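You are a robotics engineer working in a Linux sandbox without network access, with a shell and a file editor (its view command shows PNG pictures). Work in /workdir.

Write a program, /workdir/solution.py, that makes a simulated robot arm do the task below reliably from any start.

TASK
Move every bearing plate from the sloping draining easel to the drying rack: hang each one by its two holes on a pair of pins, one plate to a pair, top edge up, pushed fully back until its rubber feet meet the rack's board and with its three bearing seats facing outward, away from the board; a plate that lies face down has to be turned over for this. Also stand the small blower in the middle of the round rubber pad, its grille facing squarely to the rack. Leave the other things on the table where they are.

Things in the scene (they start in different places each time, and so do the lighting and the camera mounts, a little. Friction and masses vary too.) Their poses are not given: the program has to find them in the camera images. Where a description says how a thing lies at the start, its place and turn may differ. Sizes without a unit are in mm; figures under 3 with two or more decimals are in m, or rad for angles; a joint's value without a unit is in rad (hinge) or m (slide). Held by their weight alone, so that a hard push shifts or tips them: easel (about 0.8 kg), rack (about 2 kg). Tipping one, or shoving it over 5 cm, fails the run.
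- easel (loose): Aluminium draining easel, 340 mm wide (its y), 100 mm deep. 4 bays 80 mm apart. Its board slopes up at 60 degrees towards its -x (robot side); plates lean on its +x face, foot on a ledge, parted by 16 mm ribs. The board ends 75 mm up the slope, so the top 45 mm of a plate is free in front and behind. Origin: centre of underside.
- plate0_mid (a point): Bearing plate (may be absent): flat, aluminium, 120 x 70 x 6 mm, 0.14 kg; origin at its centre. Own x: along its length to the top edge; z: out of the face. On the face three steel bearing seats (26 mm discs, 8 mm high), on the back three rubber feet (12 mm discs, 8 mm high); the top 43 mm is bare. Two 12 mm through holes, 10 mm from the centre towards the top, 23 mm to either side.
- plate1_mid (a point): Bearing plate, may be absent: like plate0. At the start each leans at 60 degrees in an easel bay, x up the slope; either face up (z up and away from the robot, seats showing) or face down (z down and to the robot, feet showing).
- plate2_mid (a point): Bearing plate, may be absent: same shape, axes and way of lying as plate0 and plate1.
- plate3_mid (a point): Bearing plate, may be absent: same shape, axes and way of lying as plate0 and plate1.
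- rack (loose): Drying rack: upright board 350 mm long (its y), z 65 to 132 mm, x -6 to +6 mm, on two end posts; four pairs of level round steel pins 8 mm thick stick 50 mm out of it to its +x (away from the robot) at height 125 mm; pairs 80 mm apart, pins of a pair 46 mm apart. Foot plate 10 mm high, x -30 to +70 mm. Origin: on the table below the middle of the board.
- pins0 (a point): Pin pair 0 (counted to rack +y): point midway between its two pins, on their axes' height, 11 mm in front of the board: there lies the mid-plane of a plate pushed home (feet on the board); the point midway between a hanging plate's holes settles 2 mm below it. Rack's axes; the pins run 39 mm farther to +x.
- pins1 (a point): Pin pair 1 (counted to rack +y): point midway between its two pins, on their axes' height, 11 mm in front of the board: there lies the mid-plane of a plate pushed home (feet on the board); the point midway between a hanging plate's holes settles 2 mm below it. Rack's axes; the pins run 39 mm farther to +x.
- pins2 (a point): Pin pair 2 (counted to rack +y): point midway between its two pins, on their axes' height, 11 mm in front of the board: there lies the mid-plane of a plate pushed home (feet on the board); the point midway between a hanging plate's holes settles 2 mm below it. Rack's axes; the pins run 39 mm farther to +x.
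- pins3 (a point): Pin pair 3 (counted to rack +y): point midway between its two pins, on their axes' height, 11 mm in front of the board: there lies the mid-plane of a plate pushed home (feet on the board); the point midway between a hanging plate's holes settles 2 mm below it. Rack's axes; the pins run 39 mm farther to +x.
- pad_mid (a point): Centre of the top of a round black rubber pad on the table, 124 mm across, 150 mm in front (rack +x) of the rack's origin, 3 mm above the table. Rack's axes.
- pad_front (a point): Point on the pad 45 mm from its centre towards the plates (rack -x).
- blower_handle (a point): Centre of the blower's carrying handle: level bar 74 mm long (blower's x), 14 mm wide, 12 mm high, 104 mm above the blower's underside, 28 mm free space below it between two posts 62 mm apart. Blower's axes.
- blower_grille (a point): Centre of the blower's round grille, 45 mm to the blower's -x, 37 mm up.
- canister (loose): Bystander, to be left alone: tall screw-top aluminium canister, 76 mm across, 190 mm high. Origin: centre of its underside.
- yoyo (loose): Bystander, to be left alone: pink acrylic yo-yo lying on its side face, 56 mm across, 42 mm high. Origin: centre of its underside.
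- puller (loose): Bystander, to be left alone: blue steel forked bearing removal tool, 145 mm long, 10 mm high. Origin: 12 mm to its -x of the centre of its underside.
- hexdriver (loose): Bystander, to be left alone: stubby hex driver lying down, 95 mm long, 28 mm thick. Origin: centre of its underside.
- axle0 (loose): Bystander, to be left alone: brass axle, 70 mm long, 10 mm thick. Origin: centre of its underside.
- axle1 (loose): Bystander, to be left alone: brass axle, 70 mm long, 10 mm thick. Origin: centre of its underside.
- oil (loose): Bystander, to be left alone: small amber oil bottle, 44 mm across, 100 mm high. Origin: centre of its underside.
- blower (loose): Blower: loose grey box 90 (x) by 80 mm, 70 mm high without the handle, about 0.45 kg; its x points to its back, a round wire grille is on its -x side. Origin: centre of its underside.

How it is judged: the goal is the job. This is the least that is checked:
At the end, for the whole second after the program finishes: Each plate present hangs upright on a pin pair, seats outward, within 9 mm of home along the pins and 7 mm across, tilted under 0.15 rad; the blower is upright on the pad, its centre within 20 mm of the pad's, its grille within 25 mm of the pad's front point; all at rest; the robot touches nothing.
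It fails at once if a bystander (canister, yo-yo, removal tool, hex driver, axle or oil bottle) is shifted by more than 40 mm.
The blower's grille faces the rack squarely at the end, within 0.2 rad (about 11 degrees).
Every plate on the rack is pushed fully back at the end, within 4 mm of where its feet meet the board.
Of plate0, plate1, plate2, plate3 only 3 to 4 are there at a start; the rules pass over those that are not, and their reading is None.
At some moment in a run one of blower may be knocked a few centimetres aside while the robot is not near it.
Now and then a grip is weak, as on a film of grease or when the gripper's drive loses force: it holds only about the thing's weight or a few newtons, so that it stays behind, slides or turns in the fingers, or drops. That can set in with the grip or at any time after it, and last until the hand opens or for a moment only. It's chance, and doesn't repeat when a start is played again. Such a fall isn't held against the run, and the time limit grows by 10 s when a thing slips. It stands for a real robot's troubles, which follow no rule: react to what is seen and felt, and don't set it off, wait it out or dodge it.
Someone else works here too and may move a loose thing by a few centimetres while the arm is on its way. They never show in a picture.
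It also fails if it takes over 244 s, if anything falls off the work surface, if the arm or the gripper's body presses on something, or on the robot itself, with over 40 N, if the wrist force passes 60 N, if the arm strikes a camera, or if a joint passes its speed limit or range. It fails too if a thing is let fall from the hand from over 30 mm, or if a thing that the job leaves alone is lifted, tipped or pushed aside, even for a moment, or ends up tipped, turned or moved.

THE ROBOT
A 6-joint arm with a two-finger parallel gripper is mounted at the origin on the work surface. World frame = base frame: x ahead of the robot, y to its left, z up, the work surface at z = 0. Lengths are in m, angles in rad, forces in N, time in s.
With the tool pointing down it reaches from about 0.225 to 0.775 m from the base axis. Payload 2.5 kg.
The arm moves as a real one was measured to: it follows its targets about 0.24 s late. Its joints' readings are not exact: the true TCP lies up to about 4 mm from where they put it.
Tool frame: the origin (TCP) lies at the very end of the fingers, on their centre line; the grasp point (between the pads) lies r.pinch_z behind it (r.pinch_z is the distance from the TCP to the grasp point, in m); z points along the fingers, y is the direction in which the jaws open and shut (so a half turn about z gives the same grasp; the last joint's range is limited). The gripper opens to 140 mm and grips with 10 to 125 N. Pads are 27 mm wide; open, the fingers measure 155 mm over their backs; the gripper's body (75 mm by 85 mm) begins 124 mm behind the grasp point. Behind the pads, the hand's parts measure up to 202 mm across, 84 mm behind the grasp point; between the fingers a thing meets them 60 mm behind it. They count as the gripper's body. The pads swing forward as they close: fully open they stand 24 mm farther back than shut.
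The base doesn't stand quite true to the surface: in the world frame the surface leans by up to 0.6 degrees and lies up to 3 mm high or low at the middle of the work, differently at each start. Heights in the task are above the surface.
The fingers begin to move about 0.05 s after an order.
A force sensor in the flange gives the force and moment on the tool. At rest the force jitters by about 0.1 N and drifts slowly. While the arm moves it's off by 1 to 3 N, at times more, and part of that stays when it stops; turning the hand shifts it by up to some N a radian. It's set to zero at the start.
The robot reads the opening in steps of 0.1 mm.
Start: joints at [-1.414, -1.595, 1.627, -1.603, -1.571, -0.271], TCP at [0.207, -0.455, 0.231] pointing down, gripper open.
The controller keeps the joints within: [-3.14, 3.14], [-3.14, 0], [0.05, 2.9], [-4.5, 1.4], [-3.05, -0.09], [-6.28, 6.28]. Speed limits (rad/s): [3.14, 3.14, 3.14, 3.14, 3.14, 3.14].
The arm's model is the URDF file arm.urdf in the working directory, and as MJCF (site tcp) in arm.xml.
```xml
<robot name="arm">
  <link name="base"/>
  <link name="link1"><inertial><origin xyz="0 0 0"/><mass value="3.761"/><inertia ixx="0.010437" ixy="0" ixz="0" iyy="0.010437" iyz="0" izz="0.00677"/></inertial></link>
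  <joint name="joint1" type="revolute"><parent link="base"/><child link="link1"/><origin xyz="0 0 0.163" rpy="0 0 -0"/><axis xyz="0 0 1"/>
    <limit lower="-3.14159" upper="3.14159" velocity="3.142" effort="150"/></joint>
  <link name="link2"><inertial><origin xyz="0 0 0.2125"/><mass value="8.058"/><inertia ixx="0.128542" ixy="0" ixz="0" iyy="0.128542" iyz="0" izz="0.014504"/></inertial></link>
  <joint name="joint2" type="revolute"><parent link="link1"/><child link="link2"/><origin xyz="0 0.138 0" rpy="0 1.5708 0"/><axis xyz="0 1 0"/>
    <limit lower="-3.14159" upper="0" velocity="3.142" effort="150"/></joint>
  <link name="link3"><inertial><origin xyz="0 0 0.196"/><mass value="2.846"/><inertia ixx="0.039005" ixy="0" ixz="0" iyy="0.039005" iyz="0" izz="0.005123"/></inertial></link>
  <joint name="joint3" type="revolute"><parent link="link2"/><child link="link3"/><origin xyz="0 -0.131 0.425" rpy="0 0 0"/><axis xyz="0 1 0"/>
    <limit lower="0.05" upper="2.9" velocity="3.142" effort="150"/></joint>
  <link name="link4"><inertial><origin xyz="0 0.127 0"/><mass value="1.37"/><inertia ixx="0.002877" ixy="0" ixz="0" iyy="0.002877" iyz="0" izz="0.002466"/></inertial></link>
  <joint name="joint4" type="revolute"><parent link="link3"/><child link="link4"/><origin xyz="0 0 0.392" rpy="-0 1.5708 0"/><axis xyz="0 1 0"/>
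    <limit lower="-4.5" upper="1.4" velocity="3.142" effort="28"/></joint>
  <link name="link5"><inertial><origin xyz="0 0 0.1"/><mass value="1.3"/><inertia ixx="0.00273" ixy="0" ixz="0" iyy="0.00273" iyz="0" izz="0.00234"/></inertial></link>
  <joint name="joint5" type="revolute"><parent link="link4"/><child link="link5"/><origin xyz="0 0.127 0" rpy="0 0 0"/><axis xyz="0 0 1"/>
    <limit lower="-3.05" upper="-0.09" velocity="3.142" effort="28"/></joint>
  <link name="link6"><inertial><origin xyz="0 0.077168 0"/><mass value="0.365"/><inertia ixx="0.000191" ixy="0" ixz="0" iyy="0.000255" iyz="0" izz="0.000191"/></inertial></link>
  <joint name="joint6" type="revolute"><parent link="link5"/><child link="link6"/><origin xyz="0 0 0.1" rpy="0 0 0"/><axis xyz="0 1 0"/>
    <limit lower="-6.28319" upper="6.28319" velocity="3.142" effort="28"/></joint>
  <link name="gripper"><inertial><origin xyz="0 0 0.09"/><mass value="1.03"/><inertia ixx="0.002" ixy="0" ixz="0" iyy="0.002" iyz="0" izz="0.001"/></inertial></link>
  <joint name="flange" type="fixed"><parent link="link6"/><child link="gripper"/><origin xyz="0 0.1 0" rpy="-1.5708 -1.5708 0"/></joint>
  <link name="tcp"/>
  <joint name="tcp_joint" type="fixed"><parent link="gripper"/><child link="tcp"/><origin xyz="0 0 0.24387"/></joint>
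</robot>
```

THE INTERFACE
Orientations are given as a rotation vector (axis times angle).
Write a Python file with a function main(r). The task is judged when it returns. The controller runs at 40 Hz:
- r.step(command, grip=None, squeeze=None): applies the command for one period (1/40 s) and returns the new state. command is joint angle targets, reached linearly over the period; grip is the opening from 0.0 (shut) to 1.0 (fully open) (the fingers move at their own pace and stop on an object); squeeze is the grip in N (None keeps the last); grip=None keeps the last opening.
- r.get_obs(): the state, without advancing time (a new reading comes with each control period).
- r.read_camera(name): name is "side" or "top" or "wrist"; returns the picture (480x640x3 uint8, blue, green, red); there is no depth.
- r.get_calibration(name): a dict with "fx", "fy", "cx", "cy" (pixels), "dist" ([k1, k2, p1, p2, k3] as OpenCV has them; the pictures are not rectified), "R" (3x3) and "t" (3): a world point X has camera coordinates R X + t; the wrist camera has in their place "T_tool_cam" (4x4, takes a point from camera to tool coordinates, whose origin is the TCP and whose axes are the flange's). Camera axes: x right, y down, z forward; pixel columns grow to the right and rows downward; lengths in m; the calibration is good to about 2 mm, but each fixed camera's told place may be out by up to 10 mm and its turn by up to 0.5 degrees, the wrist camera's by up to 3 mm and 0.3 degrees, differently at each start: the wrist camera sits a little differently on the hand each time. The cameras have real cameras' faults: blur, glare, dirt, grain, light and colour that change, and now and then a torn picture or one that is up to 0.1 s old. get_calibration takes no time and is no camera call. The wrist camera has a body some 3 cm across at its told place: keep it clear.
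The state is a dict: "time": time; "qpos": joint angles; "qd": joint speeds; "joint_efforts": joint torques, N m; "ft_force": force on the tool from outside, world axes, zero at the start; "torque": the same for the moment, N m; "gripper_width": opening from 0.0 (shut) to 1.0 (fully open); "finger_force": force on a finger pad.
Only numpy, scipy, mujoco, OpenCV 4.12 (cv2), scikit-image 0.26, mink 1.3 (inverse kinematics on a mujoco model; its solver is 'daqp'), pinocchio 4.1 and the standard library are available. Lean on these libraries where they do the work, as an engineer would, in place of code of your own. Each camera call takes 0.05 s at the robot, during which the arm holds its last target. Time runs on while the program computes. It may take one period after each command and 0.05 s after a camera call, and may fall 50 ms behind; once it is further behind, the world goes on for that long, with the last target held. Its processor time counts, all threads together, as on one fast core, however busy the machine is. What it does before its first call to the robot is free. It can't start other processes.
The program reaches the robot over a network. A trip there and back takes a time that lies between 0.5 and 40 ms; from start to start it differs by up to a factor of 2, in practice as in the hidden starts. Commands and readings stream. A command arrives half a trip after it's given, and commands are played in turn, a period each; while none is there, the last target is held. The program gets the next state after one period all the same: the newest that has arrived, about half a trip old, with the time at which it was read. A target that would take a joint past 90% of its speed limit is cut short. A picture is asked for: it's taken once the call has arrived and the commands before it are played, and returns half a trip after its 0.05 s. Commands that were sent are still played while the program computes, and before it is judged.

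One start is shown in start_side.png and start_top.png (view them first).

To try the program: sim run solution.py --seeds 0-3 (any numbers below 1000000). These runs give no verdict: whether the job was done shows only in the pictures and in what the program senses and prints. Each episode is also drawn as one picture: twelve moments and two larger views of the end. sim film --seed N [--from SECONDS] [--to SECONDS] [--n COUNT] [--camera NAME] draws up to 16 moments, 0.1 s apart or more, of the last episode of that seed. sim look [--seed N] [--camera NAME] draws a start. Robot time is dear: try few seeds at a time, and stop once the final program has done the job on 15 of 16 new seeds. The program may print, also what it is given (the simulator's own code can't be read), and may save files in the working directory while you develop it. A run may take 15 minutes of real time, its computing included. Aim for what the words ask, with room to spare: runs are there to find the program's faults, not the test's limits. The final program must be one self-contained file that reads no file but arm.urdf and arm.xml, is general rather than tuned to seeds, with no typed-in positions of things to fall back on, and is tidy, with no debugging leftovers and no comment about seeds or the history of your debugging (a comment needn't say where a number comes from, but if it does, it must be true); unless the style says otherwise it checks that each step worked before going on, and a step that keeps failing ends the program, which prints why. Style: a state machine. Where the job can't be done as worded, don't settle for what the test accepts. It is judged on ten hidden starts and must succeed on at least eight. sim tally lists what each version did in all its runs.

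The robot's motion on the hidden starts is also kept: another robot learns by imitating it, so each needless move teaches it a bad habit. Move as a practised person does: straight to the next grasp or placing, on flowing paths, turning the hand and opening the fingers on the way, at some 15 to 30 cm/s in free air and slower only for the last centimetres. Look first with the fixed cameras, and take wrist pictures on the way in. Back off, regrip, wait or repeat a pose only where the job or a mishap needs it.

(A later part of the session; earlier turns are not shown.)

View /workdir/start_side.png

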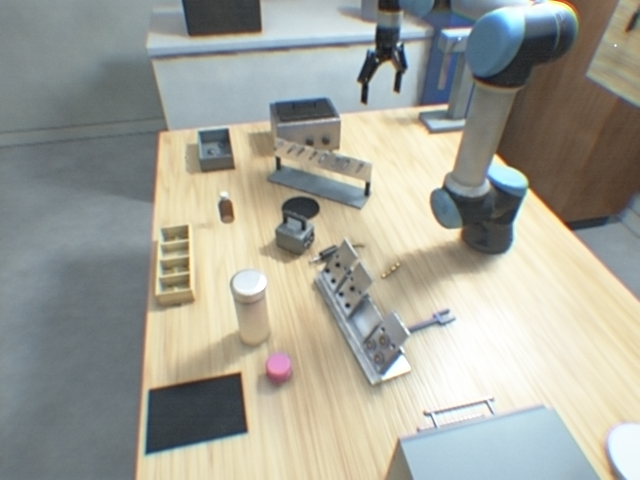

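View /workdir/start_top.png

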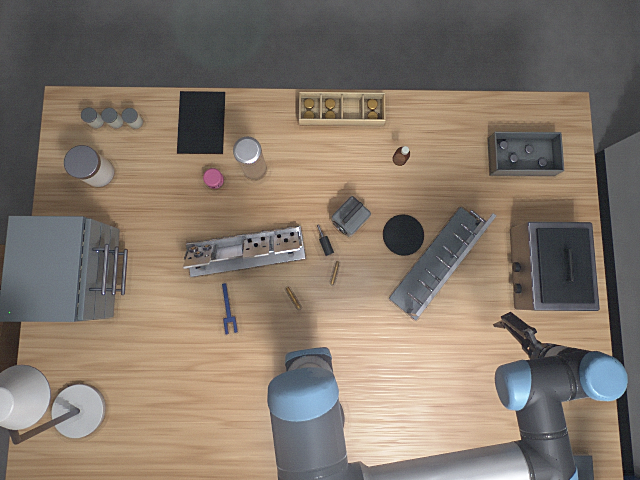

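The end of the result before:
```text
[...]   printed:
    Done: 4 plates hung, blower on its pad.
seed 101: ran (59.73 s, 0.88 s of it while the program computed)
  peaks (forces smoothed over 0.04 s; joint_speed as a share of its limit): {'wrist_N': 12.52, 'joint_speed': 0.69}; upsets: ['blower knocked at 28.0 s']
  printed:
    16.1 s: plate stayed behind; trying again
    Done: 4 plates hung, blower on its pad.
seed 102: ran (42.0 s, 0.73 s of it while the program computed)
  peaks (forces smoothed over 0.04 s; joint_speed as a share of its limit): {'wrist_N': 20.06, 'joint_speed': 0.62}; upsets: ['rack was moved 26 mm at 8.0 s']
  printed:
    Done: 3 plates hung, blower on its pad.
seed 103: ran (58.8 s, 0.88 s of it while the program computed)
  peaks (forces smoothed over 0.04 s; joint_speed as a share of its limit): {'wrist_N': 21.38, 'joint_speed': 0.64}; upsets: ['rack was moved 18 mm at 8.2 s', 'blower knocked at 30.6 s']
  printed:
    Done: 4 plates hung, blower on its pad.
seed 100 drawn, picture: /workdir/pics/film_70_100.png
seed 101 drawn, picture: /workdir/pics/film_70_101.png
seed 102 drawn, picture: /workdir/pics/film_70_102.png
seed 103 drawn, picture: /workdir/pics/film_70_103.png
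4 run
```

```bash
cd /workdir; cat > ends.py <<'E'
import cv2,sys,glob,numpy as np
I=[]
for s in sys.argv[1:]:
    f=max(glob.glob(f'pics/film_*_{s}.png'),key=lambda f:int(f.split('_')[1])); im=cv2.imread(f)
    I.append(cv2.putText(im[675:].copy(),s,(520,40),0,1,(0,0,255),2))
cv2.imwrite('v.png',np.vstack([np.hstack(I[i:i+2]) for i in range(0,len(I),2)]))
E
python3 ends.py 100 101 102 103; sim tally | tail -3
```

View /workdir/v.png

```text
version 13, devprobe.py: 4 runs, on seeds 24-27; peak wrist force 18 N, highest fall 1 mm, largest shift of a thing to be left alone 2 mm
version 14, devfirst.py: 3 runs, on seeds 28-30; peak wrist force 25 N, highest fall 41 mm, largest shift of a thing to be left alone 49 mm
version 15, solution.py as it stands: 4 runs, on seeds 100-103; peak wrist force 21 N, highest fall 1 mm, largest shift of a thing to be left alone 2 mm
```

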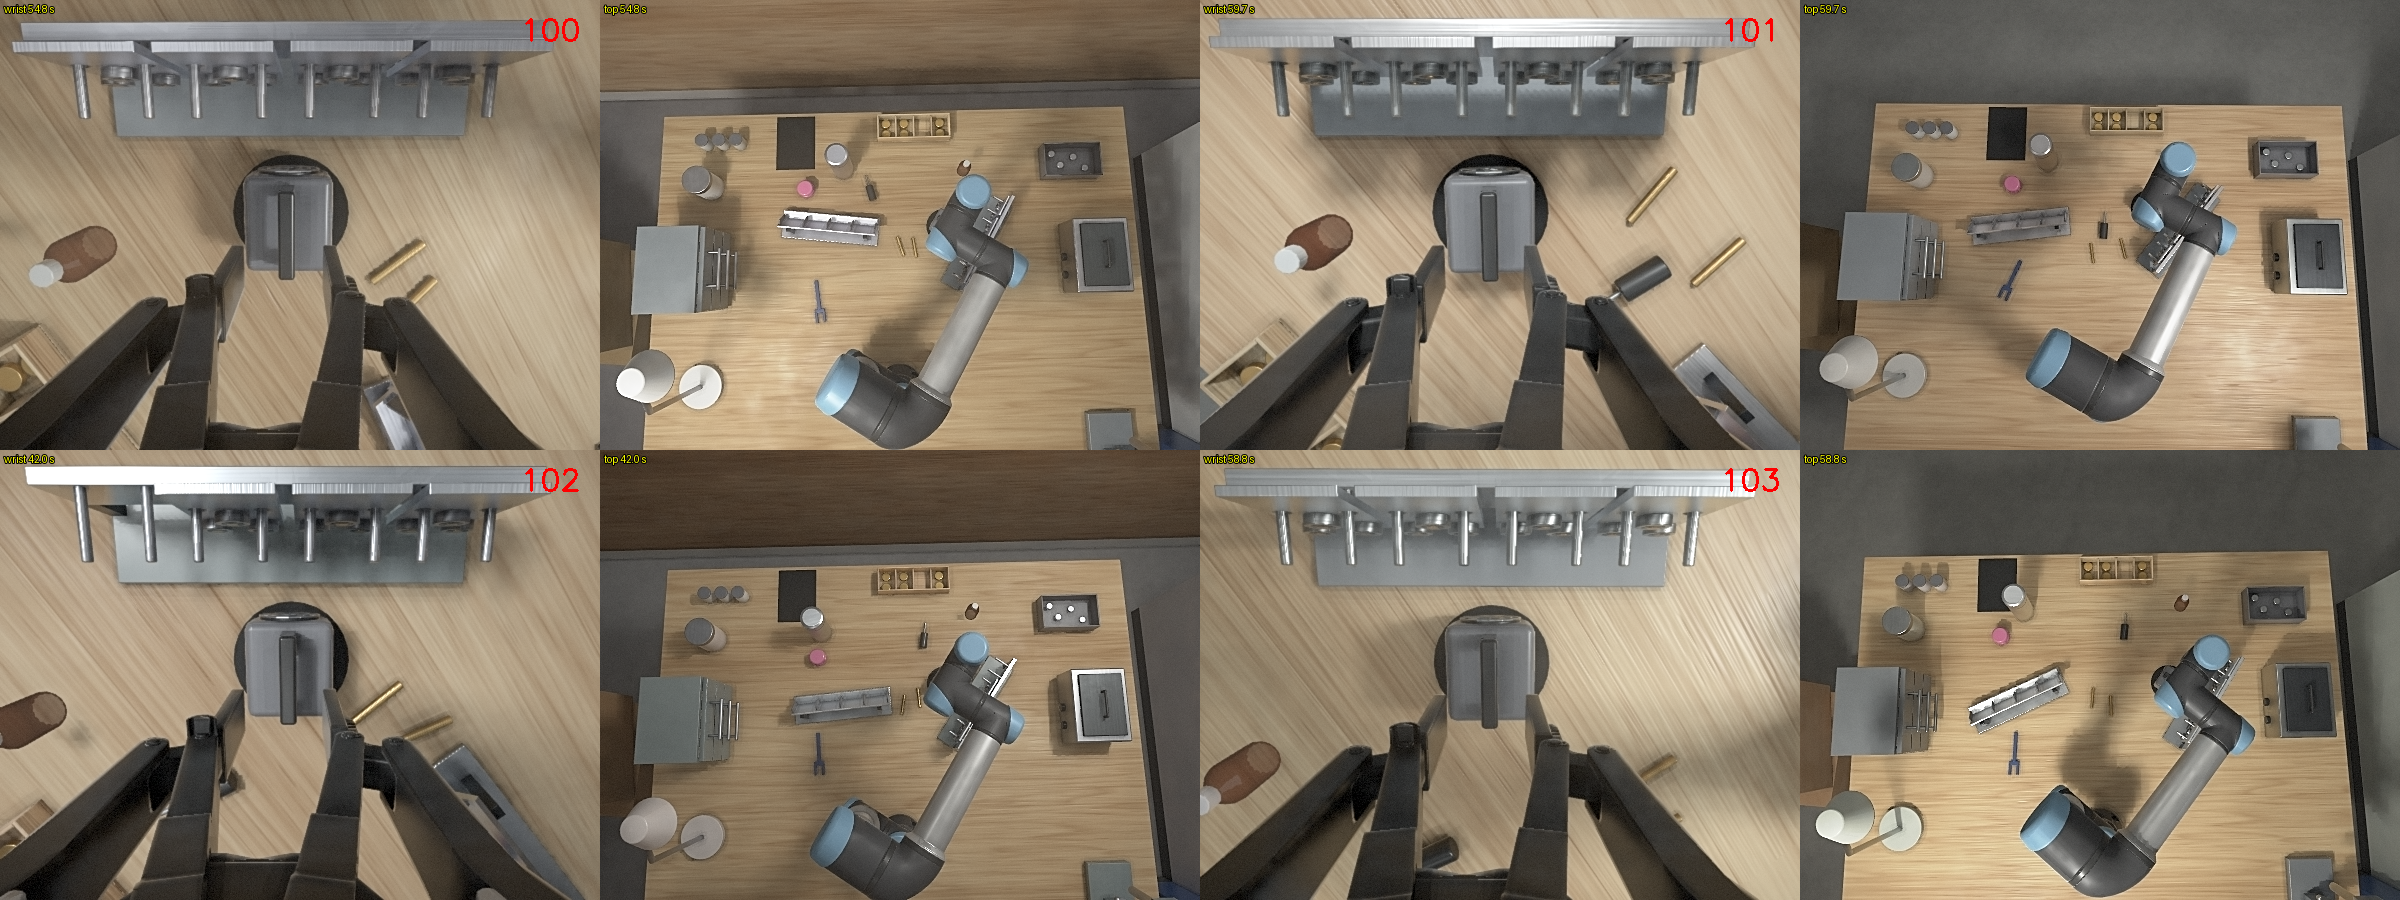

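```bash
cd /workdir; sim run solution.py --seeds 104-109 | grep -v drawn; python3 ends.py 104 105 106 107 108 109; sim tally | tail -1
```

View /workdir/v.png

```text
seed 104: ran (52.01 s, 0.6 s of it while the program computed)
  peaks (forces smoothed over 0.04 s; joint_speed as a share of its limit): {'wrist_N': 16.79, 'joint_speed': 0.66}; upsets: ['blower knocked at 25.9 s']
  printed:
    Done: 4 plates hung, blower on its pad.
seed 105: ran (53.08 s, 0.68 s of it while the program computed)
  peaks (forces smoothed over 0.04 s; joint_speed as a share of its limit): {'wrist_N': 23.73, 'joint_speed': 0.69}; upsets: ['rack was moved 29 mm at 8.8 s', 'blower knocked at 44.6 s']
  printed:
    9.4 s: plate missed the pins; trying again
    44.8 s: blower stands off the middle of the pad; trying again
    Done: 3 plates hung, blower on its pad.
seed 106: ran (41.38 s, 0.2 s of it while the program computed)
  peaks (forces smoothed over 0.04 s; joint_speed as a share of its limit): {'wrist_N': 14.25, 'joint_speed': 0.65}
  printed:
    Done: 3 plates hung, blower on its pad.
seed 107: ran (47.84 s, 0.54 s of it while the program computed)
  peaks (forces smoothed over 0.04 s; joint_speed as a share of its limit): {'wrist_N': 9.61, 'joint_speed': 0.65}; upsets: ['blower knocked at 16.4 s']
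  printed:
    9.7 s: plate missed the pins; trying again
    21.6 s: plate missed the pins; trying again
    34.5 s: plate missed the pins; trying again
    Done: 3 plates hung, blower on its pad.
seed 108: ran (52.83 s, 0.57 s of it while the program computed)
  peaks (forces smoothed over 0.04 s; joint_speed as a share of its limit): {'wrist_N': 15.98, 'joint_speed': 0.66}; upsets: ['rack was moved 27 mm at 7.6 s', 'blower knocked at 30.8 s']
  printed:
    Done: 4 plates hung, blower on its pad.
seed 109: ran (54.88 s, 0.67 s of it while the program computed)
  peaks (forces smoothed over 0.04 s; joint_speed as a share of its limit): {'wrist_N': 9.83, 'joint_speed': 0.61}
  printed:
    19.5 s: plate missed the pins; trying again
    Done: 4 plates hung, blower on its pad.
6 run
version 15, solution.py as it stands: 10 runs, on seeds 100-109; peak wrist force 24 N, highest fall 1 mm, largest shift of a thing to be left alone 4 mm
```

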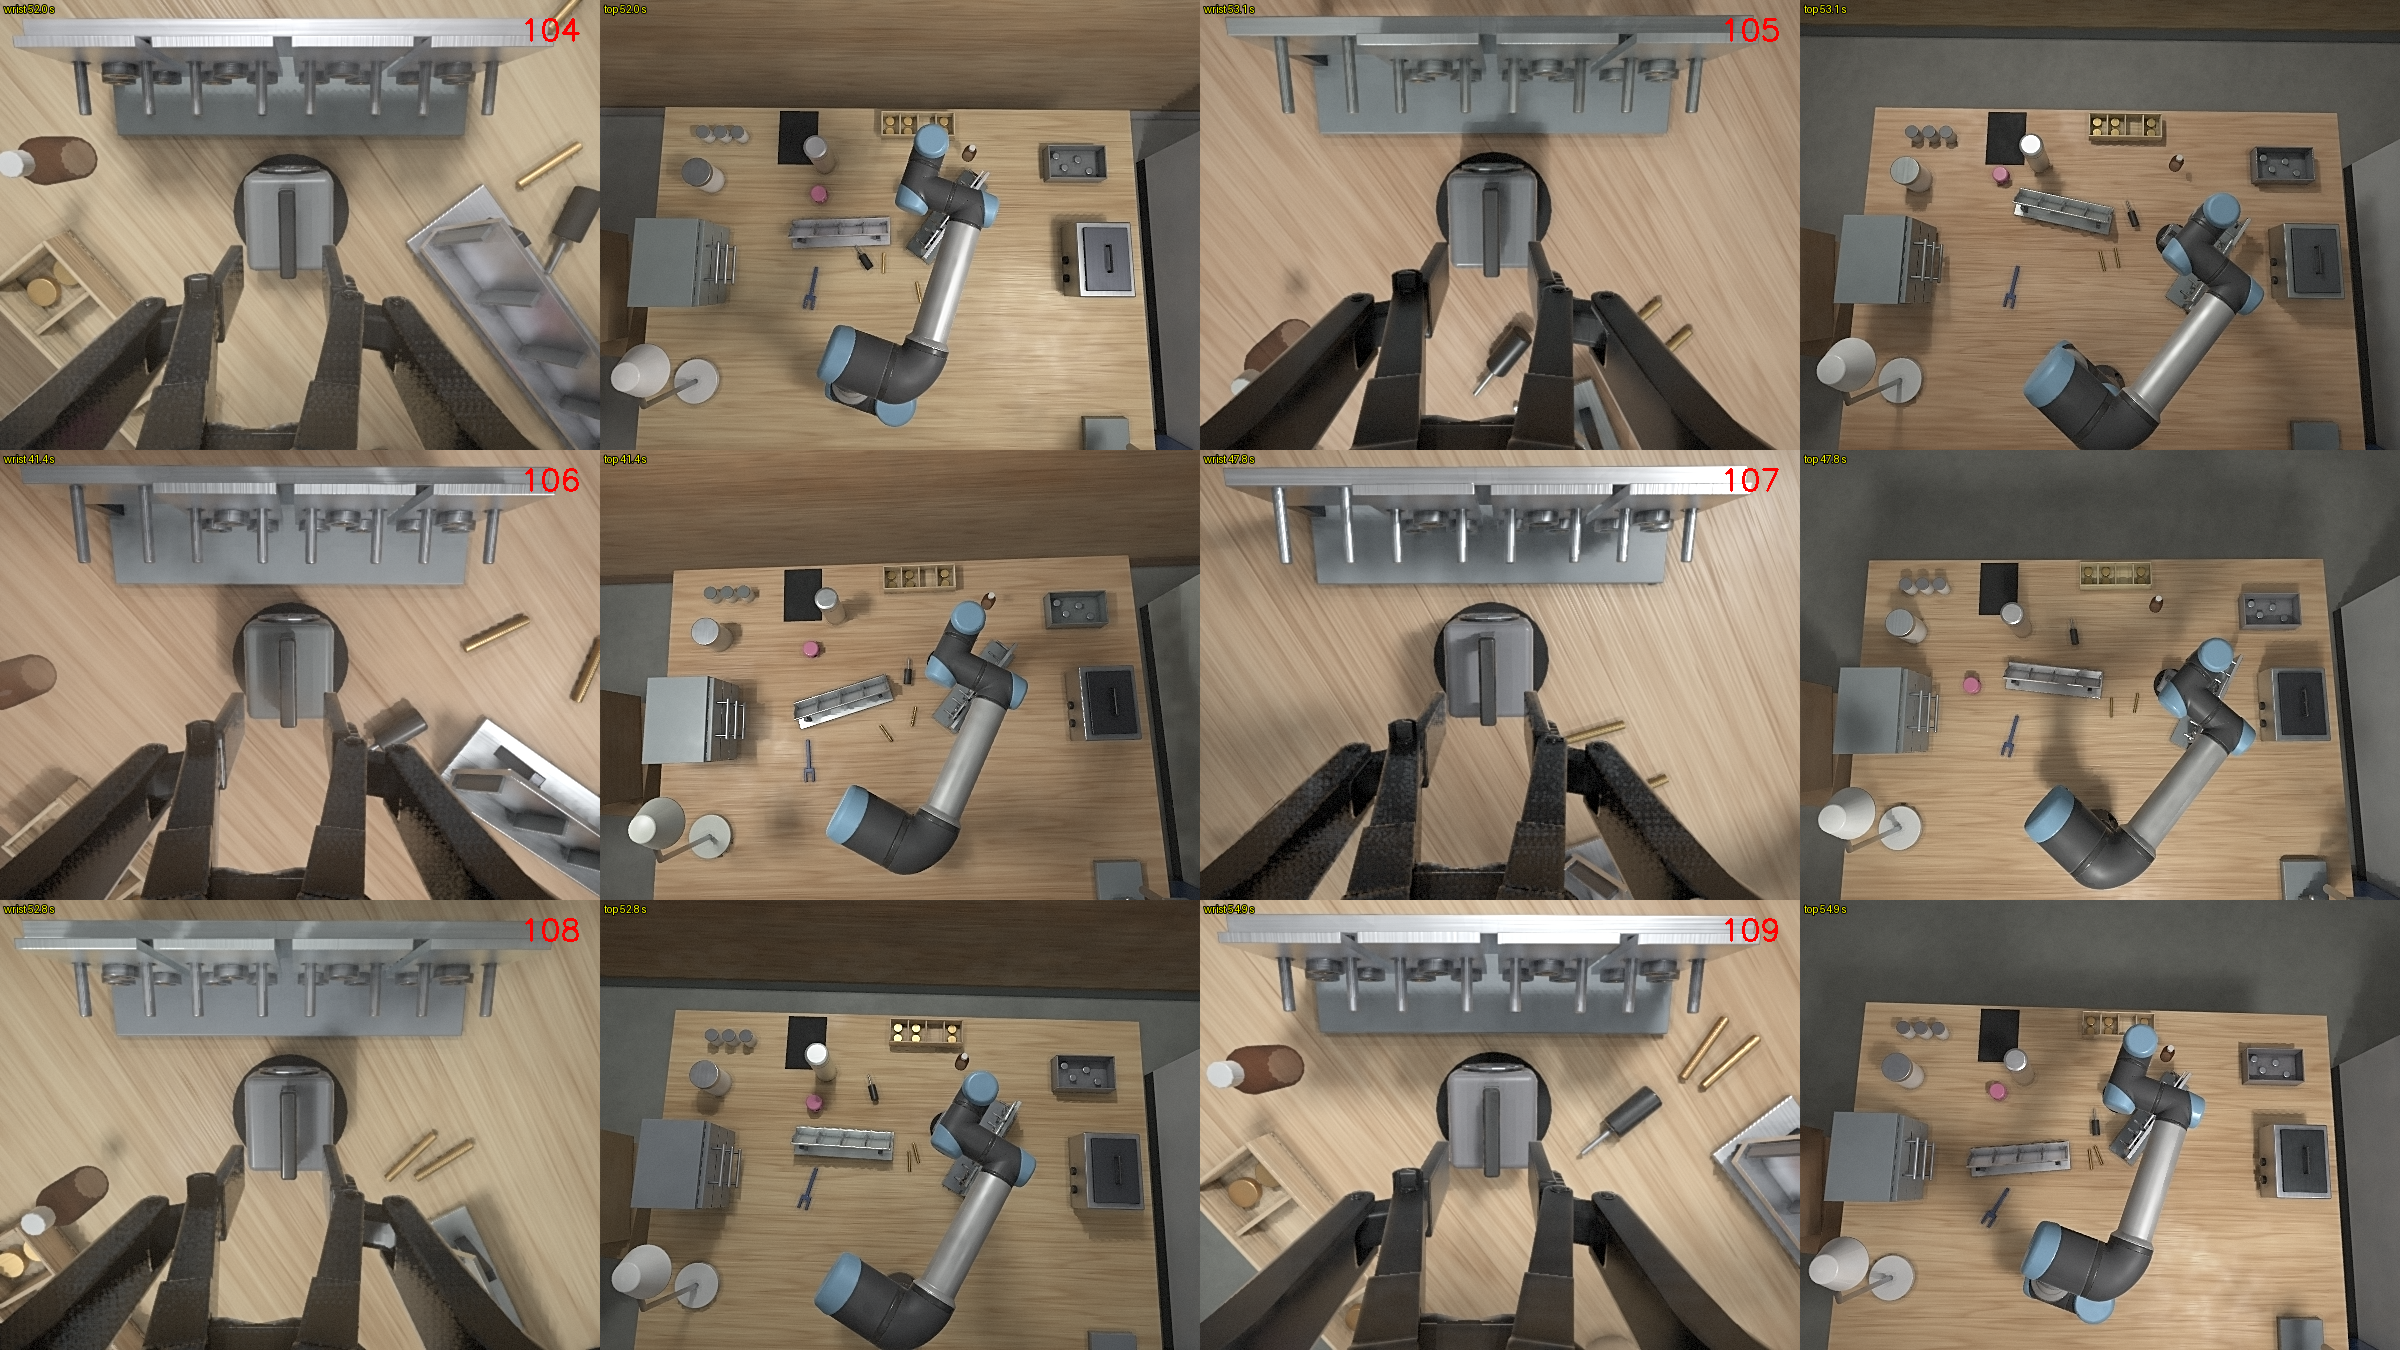

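```bash
cd /workdir; sim run solution.py --seeds 110-115 | grep -v drawn; python3 ends.py 110 111 112 113 114 115; sim tally | tail -8
```

View /workdir/v.png

```text
seed 110: ran (57.59 s, 0.36 s of it while the program computed)
  peaks (forces smoothed over 0.04 s; joint_speed as a share of its limit): {'wrist_N': 15.8, 'joint_speed': 0.67}; upsets: ['blower knocked at 35.5 s']
  printed:
    9.7 s: plate missed the pins; trying again
    Done: 4 plates hung, blower on its pad.
seed 111: ran (41.31 s, 0.36 s of it while the program computed)
  peaks (forces smoothed over 0.04 s; joint_speed as a share of its limit): {'wrist_N': 16.62, 'joint_speed': 0.65}; upsets: ['blower knocked at 21.2 s']
  printed:
    Done: 3 plates hung, blower on its pad.
seed 112: ran (44.48 s, 0.53 s of it while the program computed)
  peaks (forces smoothed over 0.04 s; joint_speed as a share of its limit): {'wrist_N': 10.87, 'joint_speed': 0.64}; upsets: ['blower knocked at 28.7 s']
  printed:
    Done: 3 plates hung, blower on its pad.
seed 113: ran (42.6 s, 0.49 s of it while the program computed)
  peaks (forces smoothed over 0.04 s; joint_speed as a share of its limit): {'wrist_N': 13.89, 'joint_speed': 0.69}
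  printed:
    Done: 3 plates hung, blower on its pad.
seed 114: ran (57.07 s, 1.03 s of it while the program computed)
  peaks (forces smoothed over 0.04 s; joint_speed as a share of its limit): {'wrist_N': 8.19, 'joint_speed': 0.61}; upsets: ['blower knocked at 44.8 s']
  printed:
    Done: 4 plates hung, blower on its pad.
seed 115: ran (54.72 s, 0.77 s of it while the program computed)
  peaks (forces smoothed over 0.04 s; joint_speed as a share of its limit): {'wrist_N': 13.99, 'joint_speed': 0.64}; upsets: ['blower knocked at 7.9 s']
  printed:
    Done: 4 plates hung, blower on its pad.
6 run
version 8, devprobe.py: 8 runs, on seeds 8,10-16; peak wrist force 26 N, highest fall 1 mm, largest shift of a thing to be left alone 141 mm
version 9, devdrop.py: 4 runs, on seeds 17-20; peak wrist force 22 N, highest fall 124 mm, largest shift of a thing to be left alone 12 mm
version 10, devdrop.py: 4 runs, on seeds 17-20; peak wrist force 61 N, highest fall 124 mm, largest shift of a thing to be left alone 38 mm
version 11, devsol.py: 1 runs, on seeds 19; peak wrist force 21 N, highest fall 1 mm, largest shift of a thing to be left alone 8 mm
version 12, devdrop.py: 3 runs, on seeds 21-23; peak wrist force 22 N, highest fall 49 mm, largest shift of a thing to be left alone 6 mm
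version 13, devprobe.py: 4 runs, on seeds 24-27; peak wrist force 18 N, highest fall 1 mm, largest shift of a thing to be left alone 2 mm
version 14, devfirst.py: 3 runs, on seeds 28-30; peak wrist force 25 N, highest fall 41 mm, largest shift of a thing to be left alone 49 mm
version 15, solution.py as it stands: 16 runs, on seeds 100-115; peak wrist force 24 N, highest fall 1 mm, largest shift of a thing to be left alone 8 mm
```

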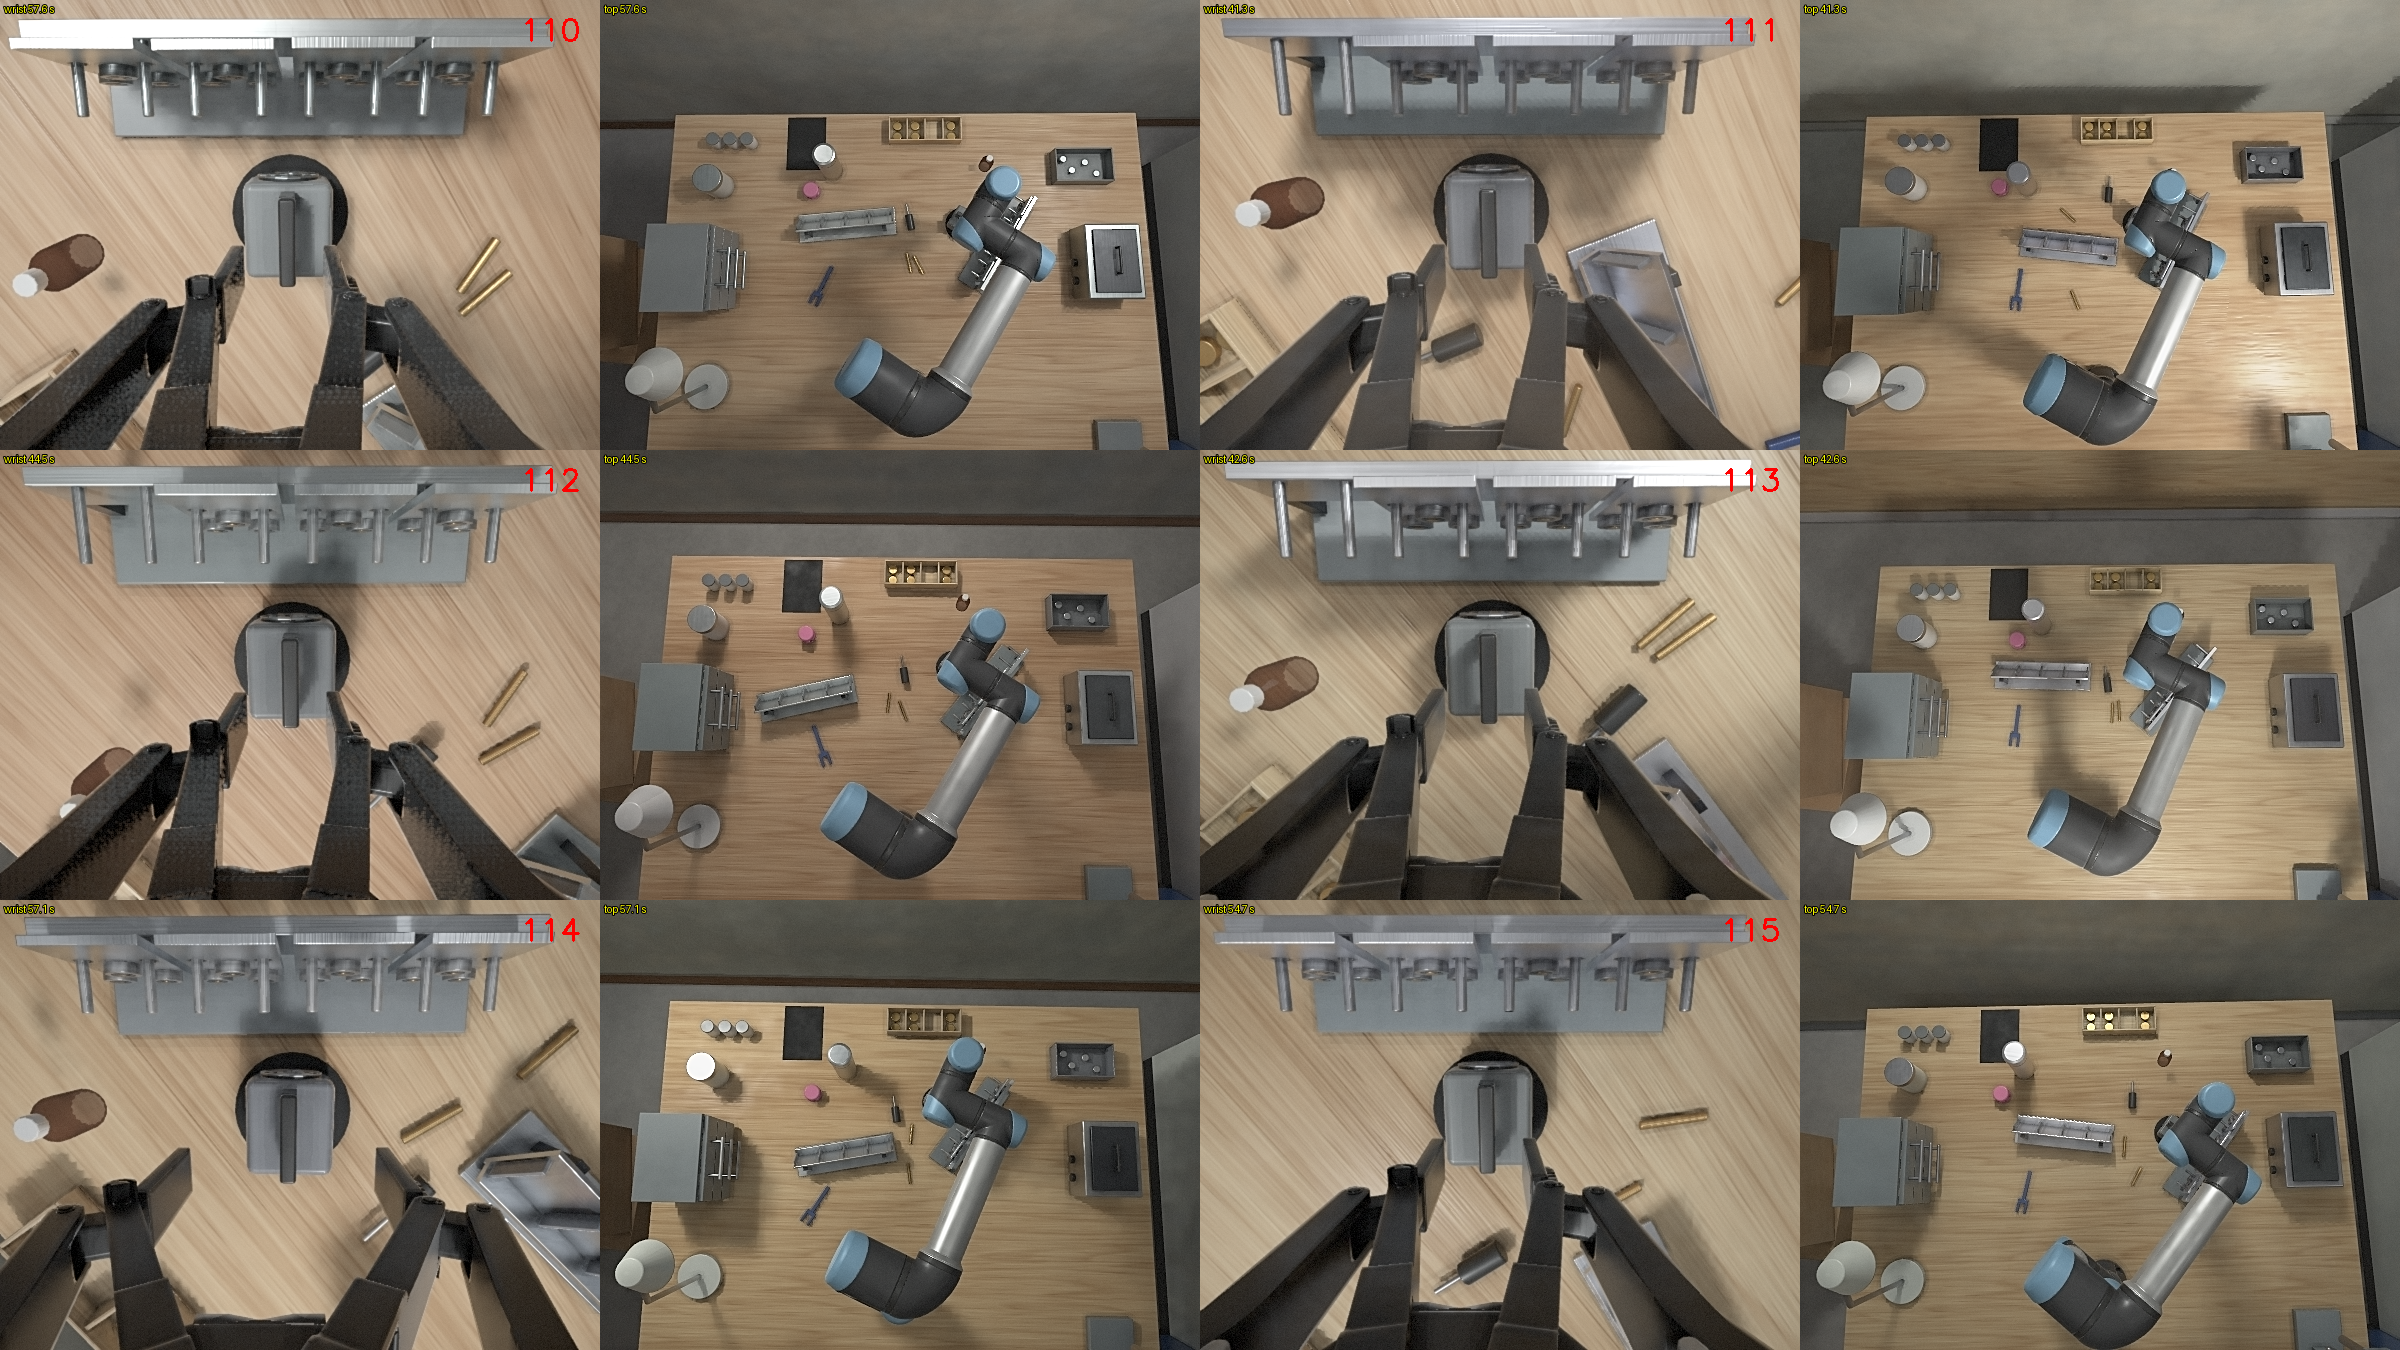

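```bash
cd /workdir; python3 - <<'E'
import subprocess,cv2,numpy as np
I=[]
for s,t in ((110,57),(111,41),(112,44),(113,42),(114,57),(115,54)):
    f=subprocess.run(f'sim film --seed {s} --from 0 --to {t} --n 2 --camera top',shell=True,capture_output=True,text=True).stdout.split()[-1]
    im=cv2.imread(f); print(im.shape); h=im.shape[0]; w=h*4//3
    a,b=[cv2.cvtColor(im[:,i*w:(i+1)*w],cv2.COLOR_BGR2GRAY) for i in (0,1)]
    o=np.dstack([a,a,b])[int(h*.25):int(h*.75),int(w*.28):int(w*.72)]
    I.append(cv2.putText(cv2.resize(o,(760,648),interpolation=cv2.INTER_CUBIC),str(s),(5,30),0,1,(0,255,0),2))
cv2.imwrite('v.png',np.vstack([np.hstack(I[:3]),np.hstack(I[3:])]))
E
cat src/[a-e]_*.py | cmp - solution.py && echo same
```

View /workdir/v.png

```text
(450, 1200, 3)
(450, 1200, 3)
(450, 1200, 3)
(450, 1200, 3)
(450, 1200, 3)
(450, 1200, 3)
same
```

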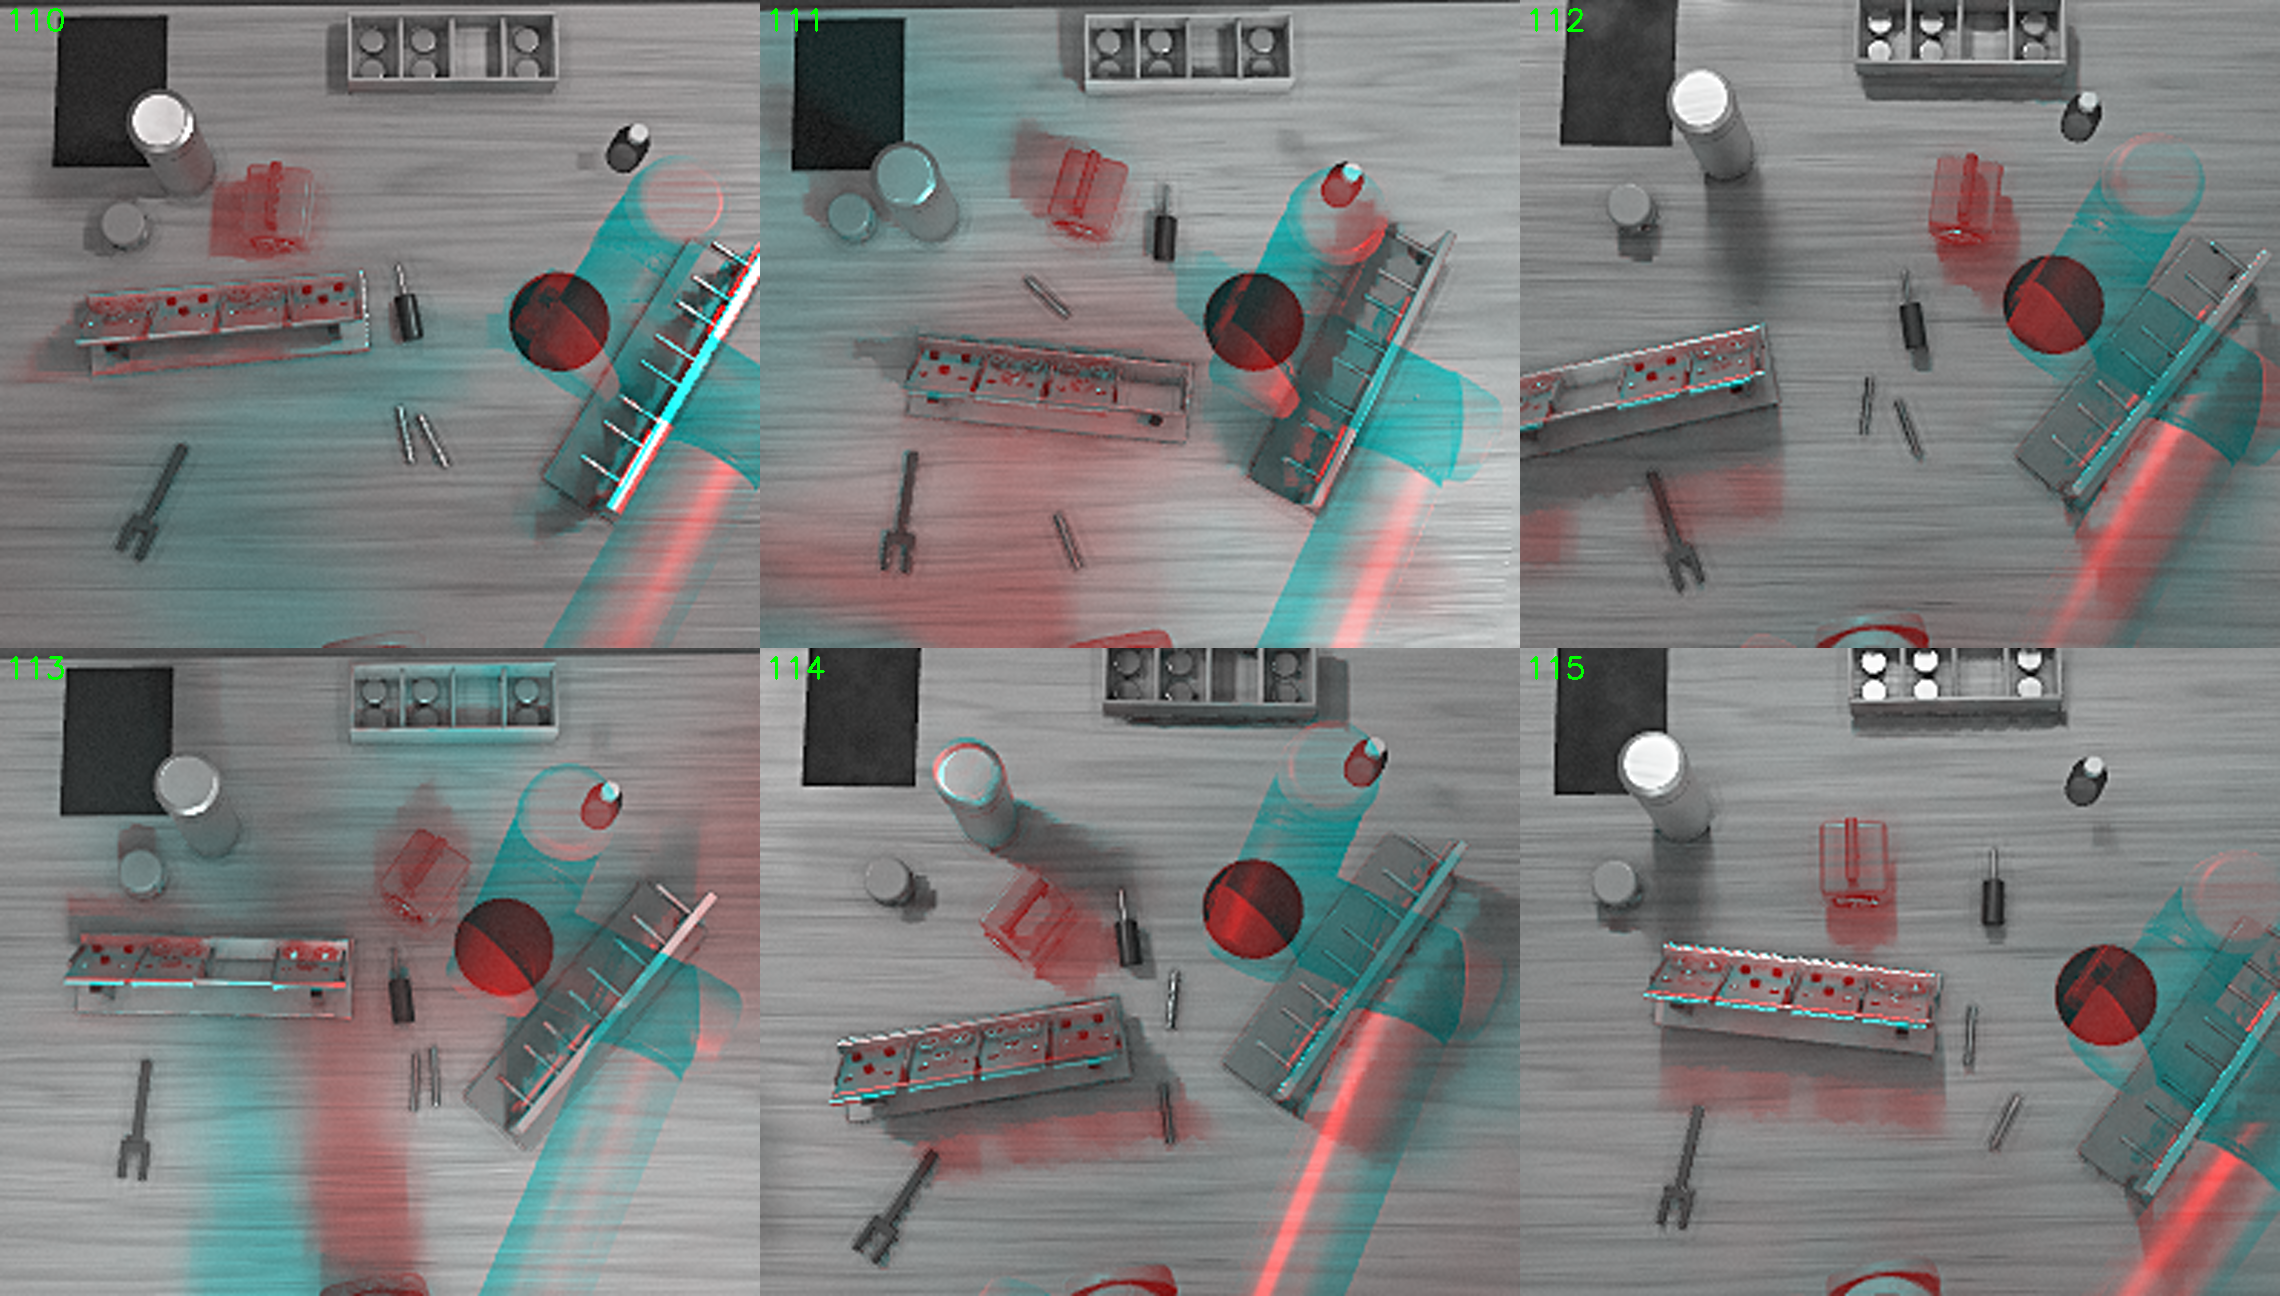

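```bash
cd /workdir; python3 - <<'E'
import subprocess,cv2,numpy as np
def pair(a,b):
    f=subprocess.run(f'sim film --seed 114 --from {a} --to {b} --n 2 --camera top',shell=True,capture_output=True,text=True).stdout.split()[-1]
    im=cv2.imread(f); a_,b_=[cv2.cvtColor(im[:,i*600:(i+1)*600],cv2.COLOR_BGR2GRAY) for i in (0,1)]
    return cv2.putText(cv2.resize(np.dstack([a_,a_,b_])[120:230,200:310],None,fx=6,fy=6,interpolation=cv2.INTER_CUBIC),f'{a} -> {b}',(5,30),0,1,(0,255,0),2)
cv2.imwrite('v.png',np.hstack([pair(0,44.5),pair(44.5,46),pair(46,57)]))
E
```

View /workdir/v.png

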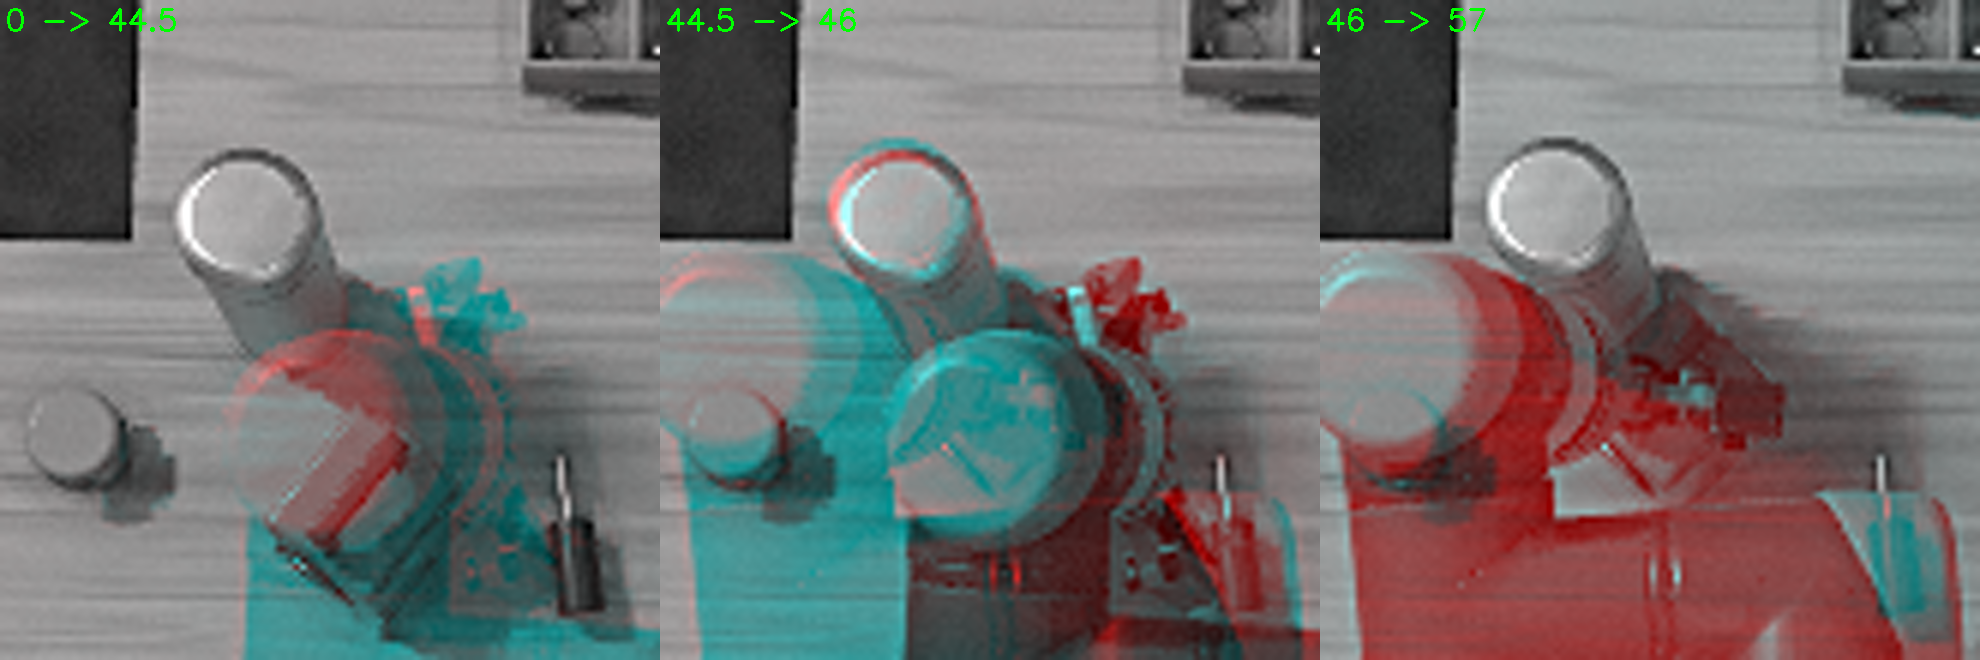

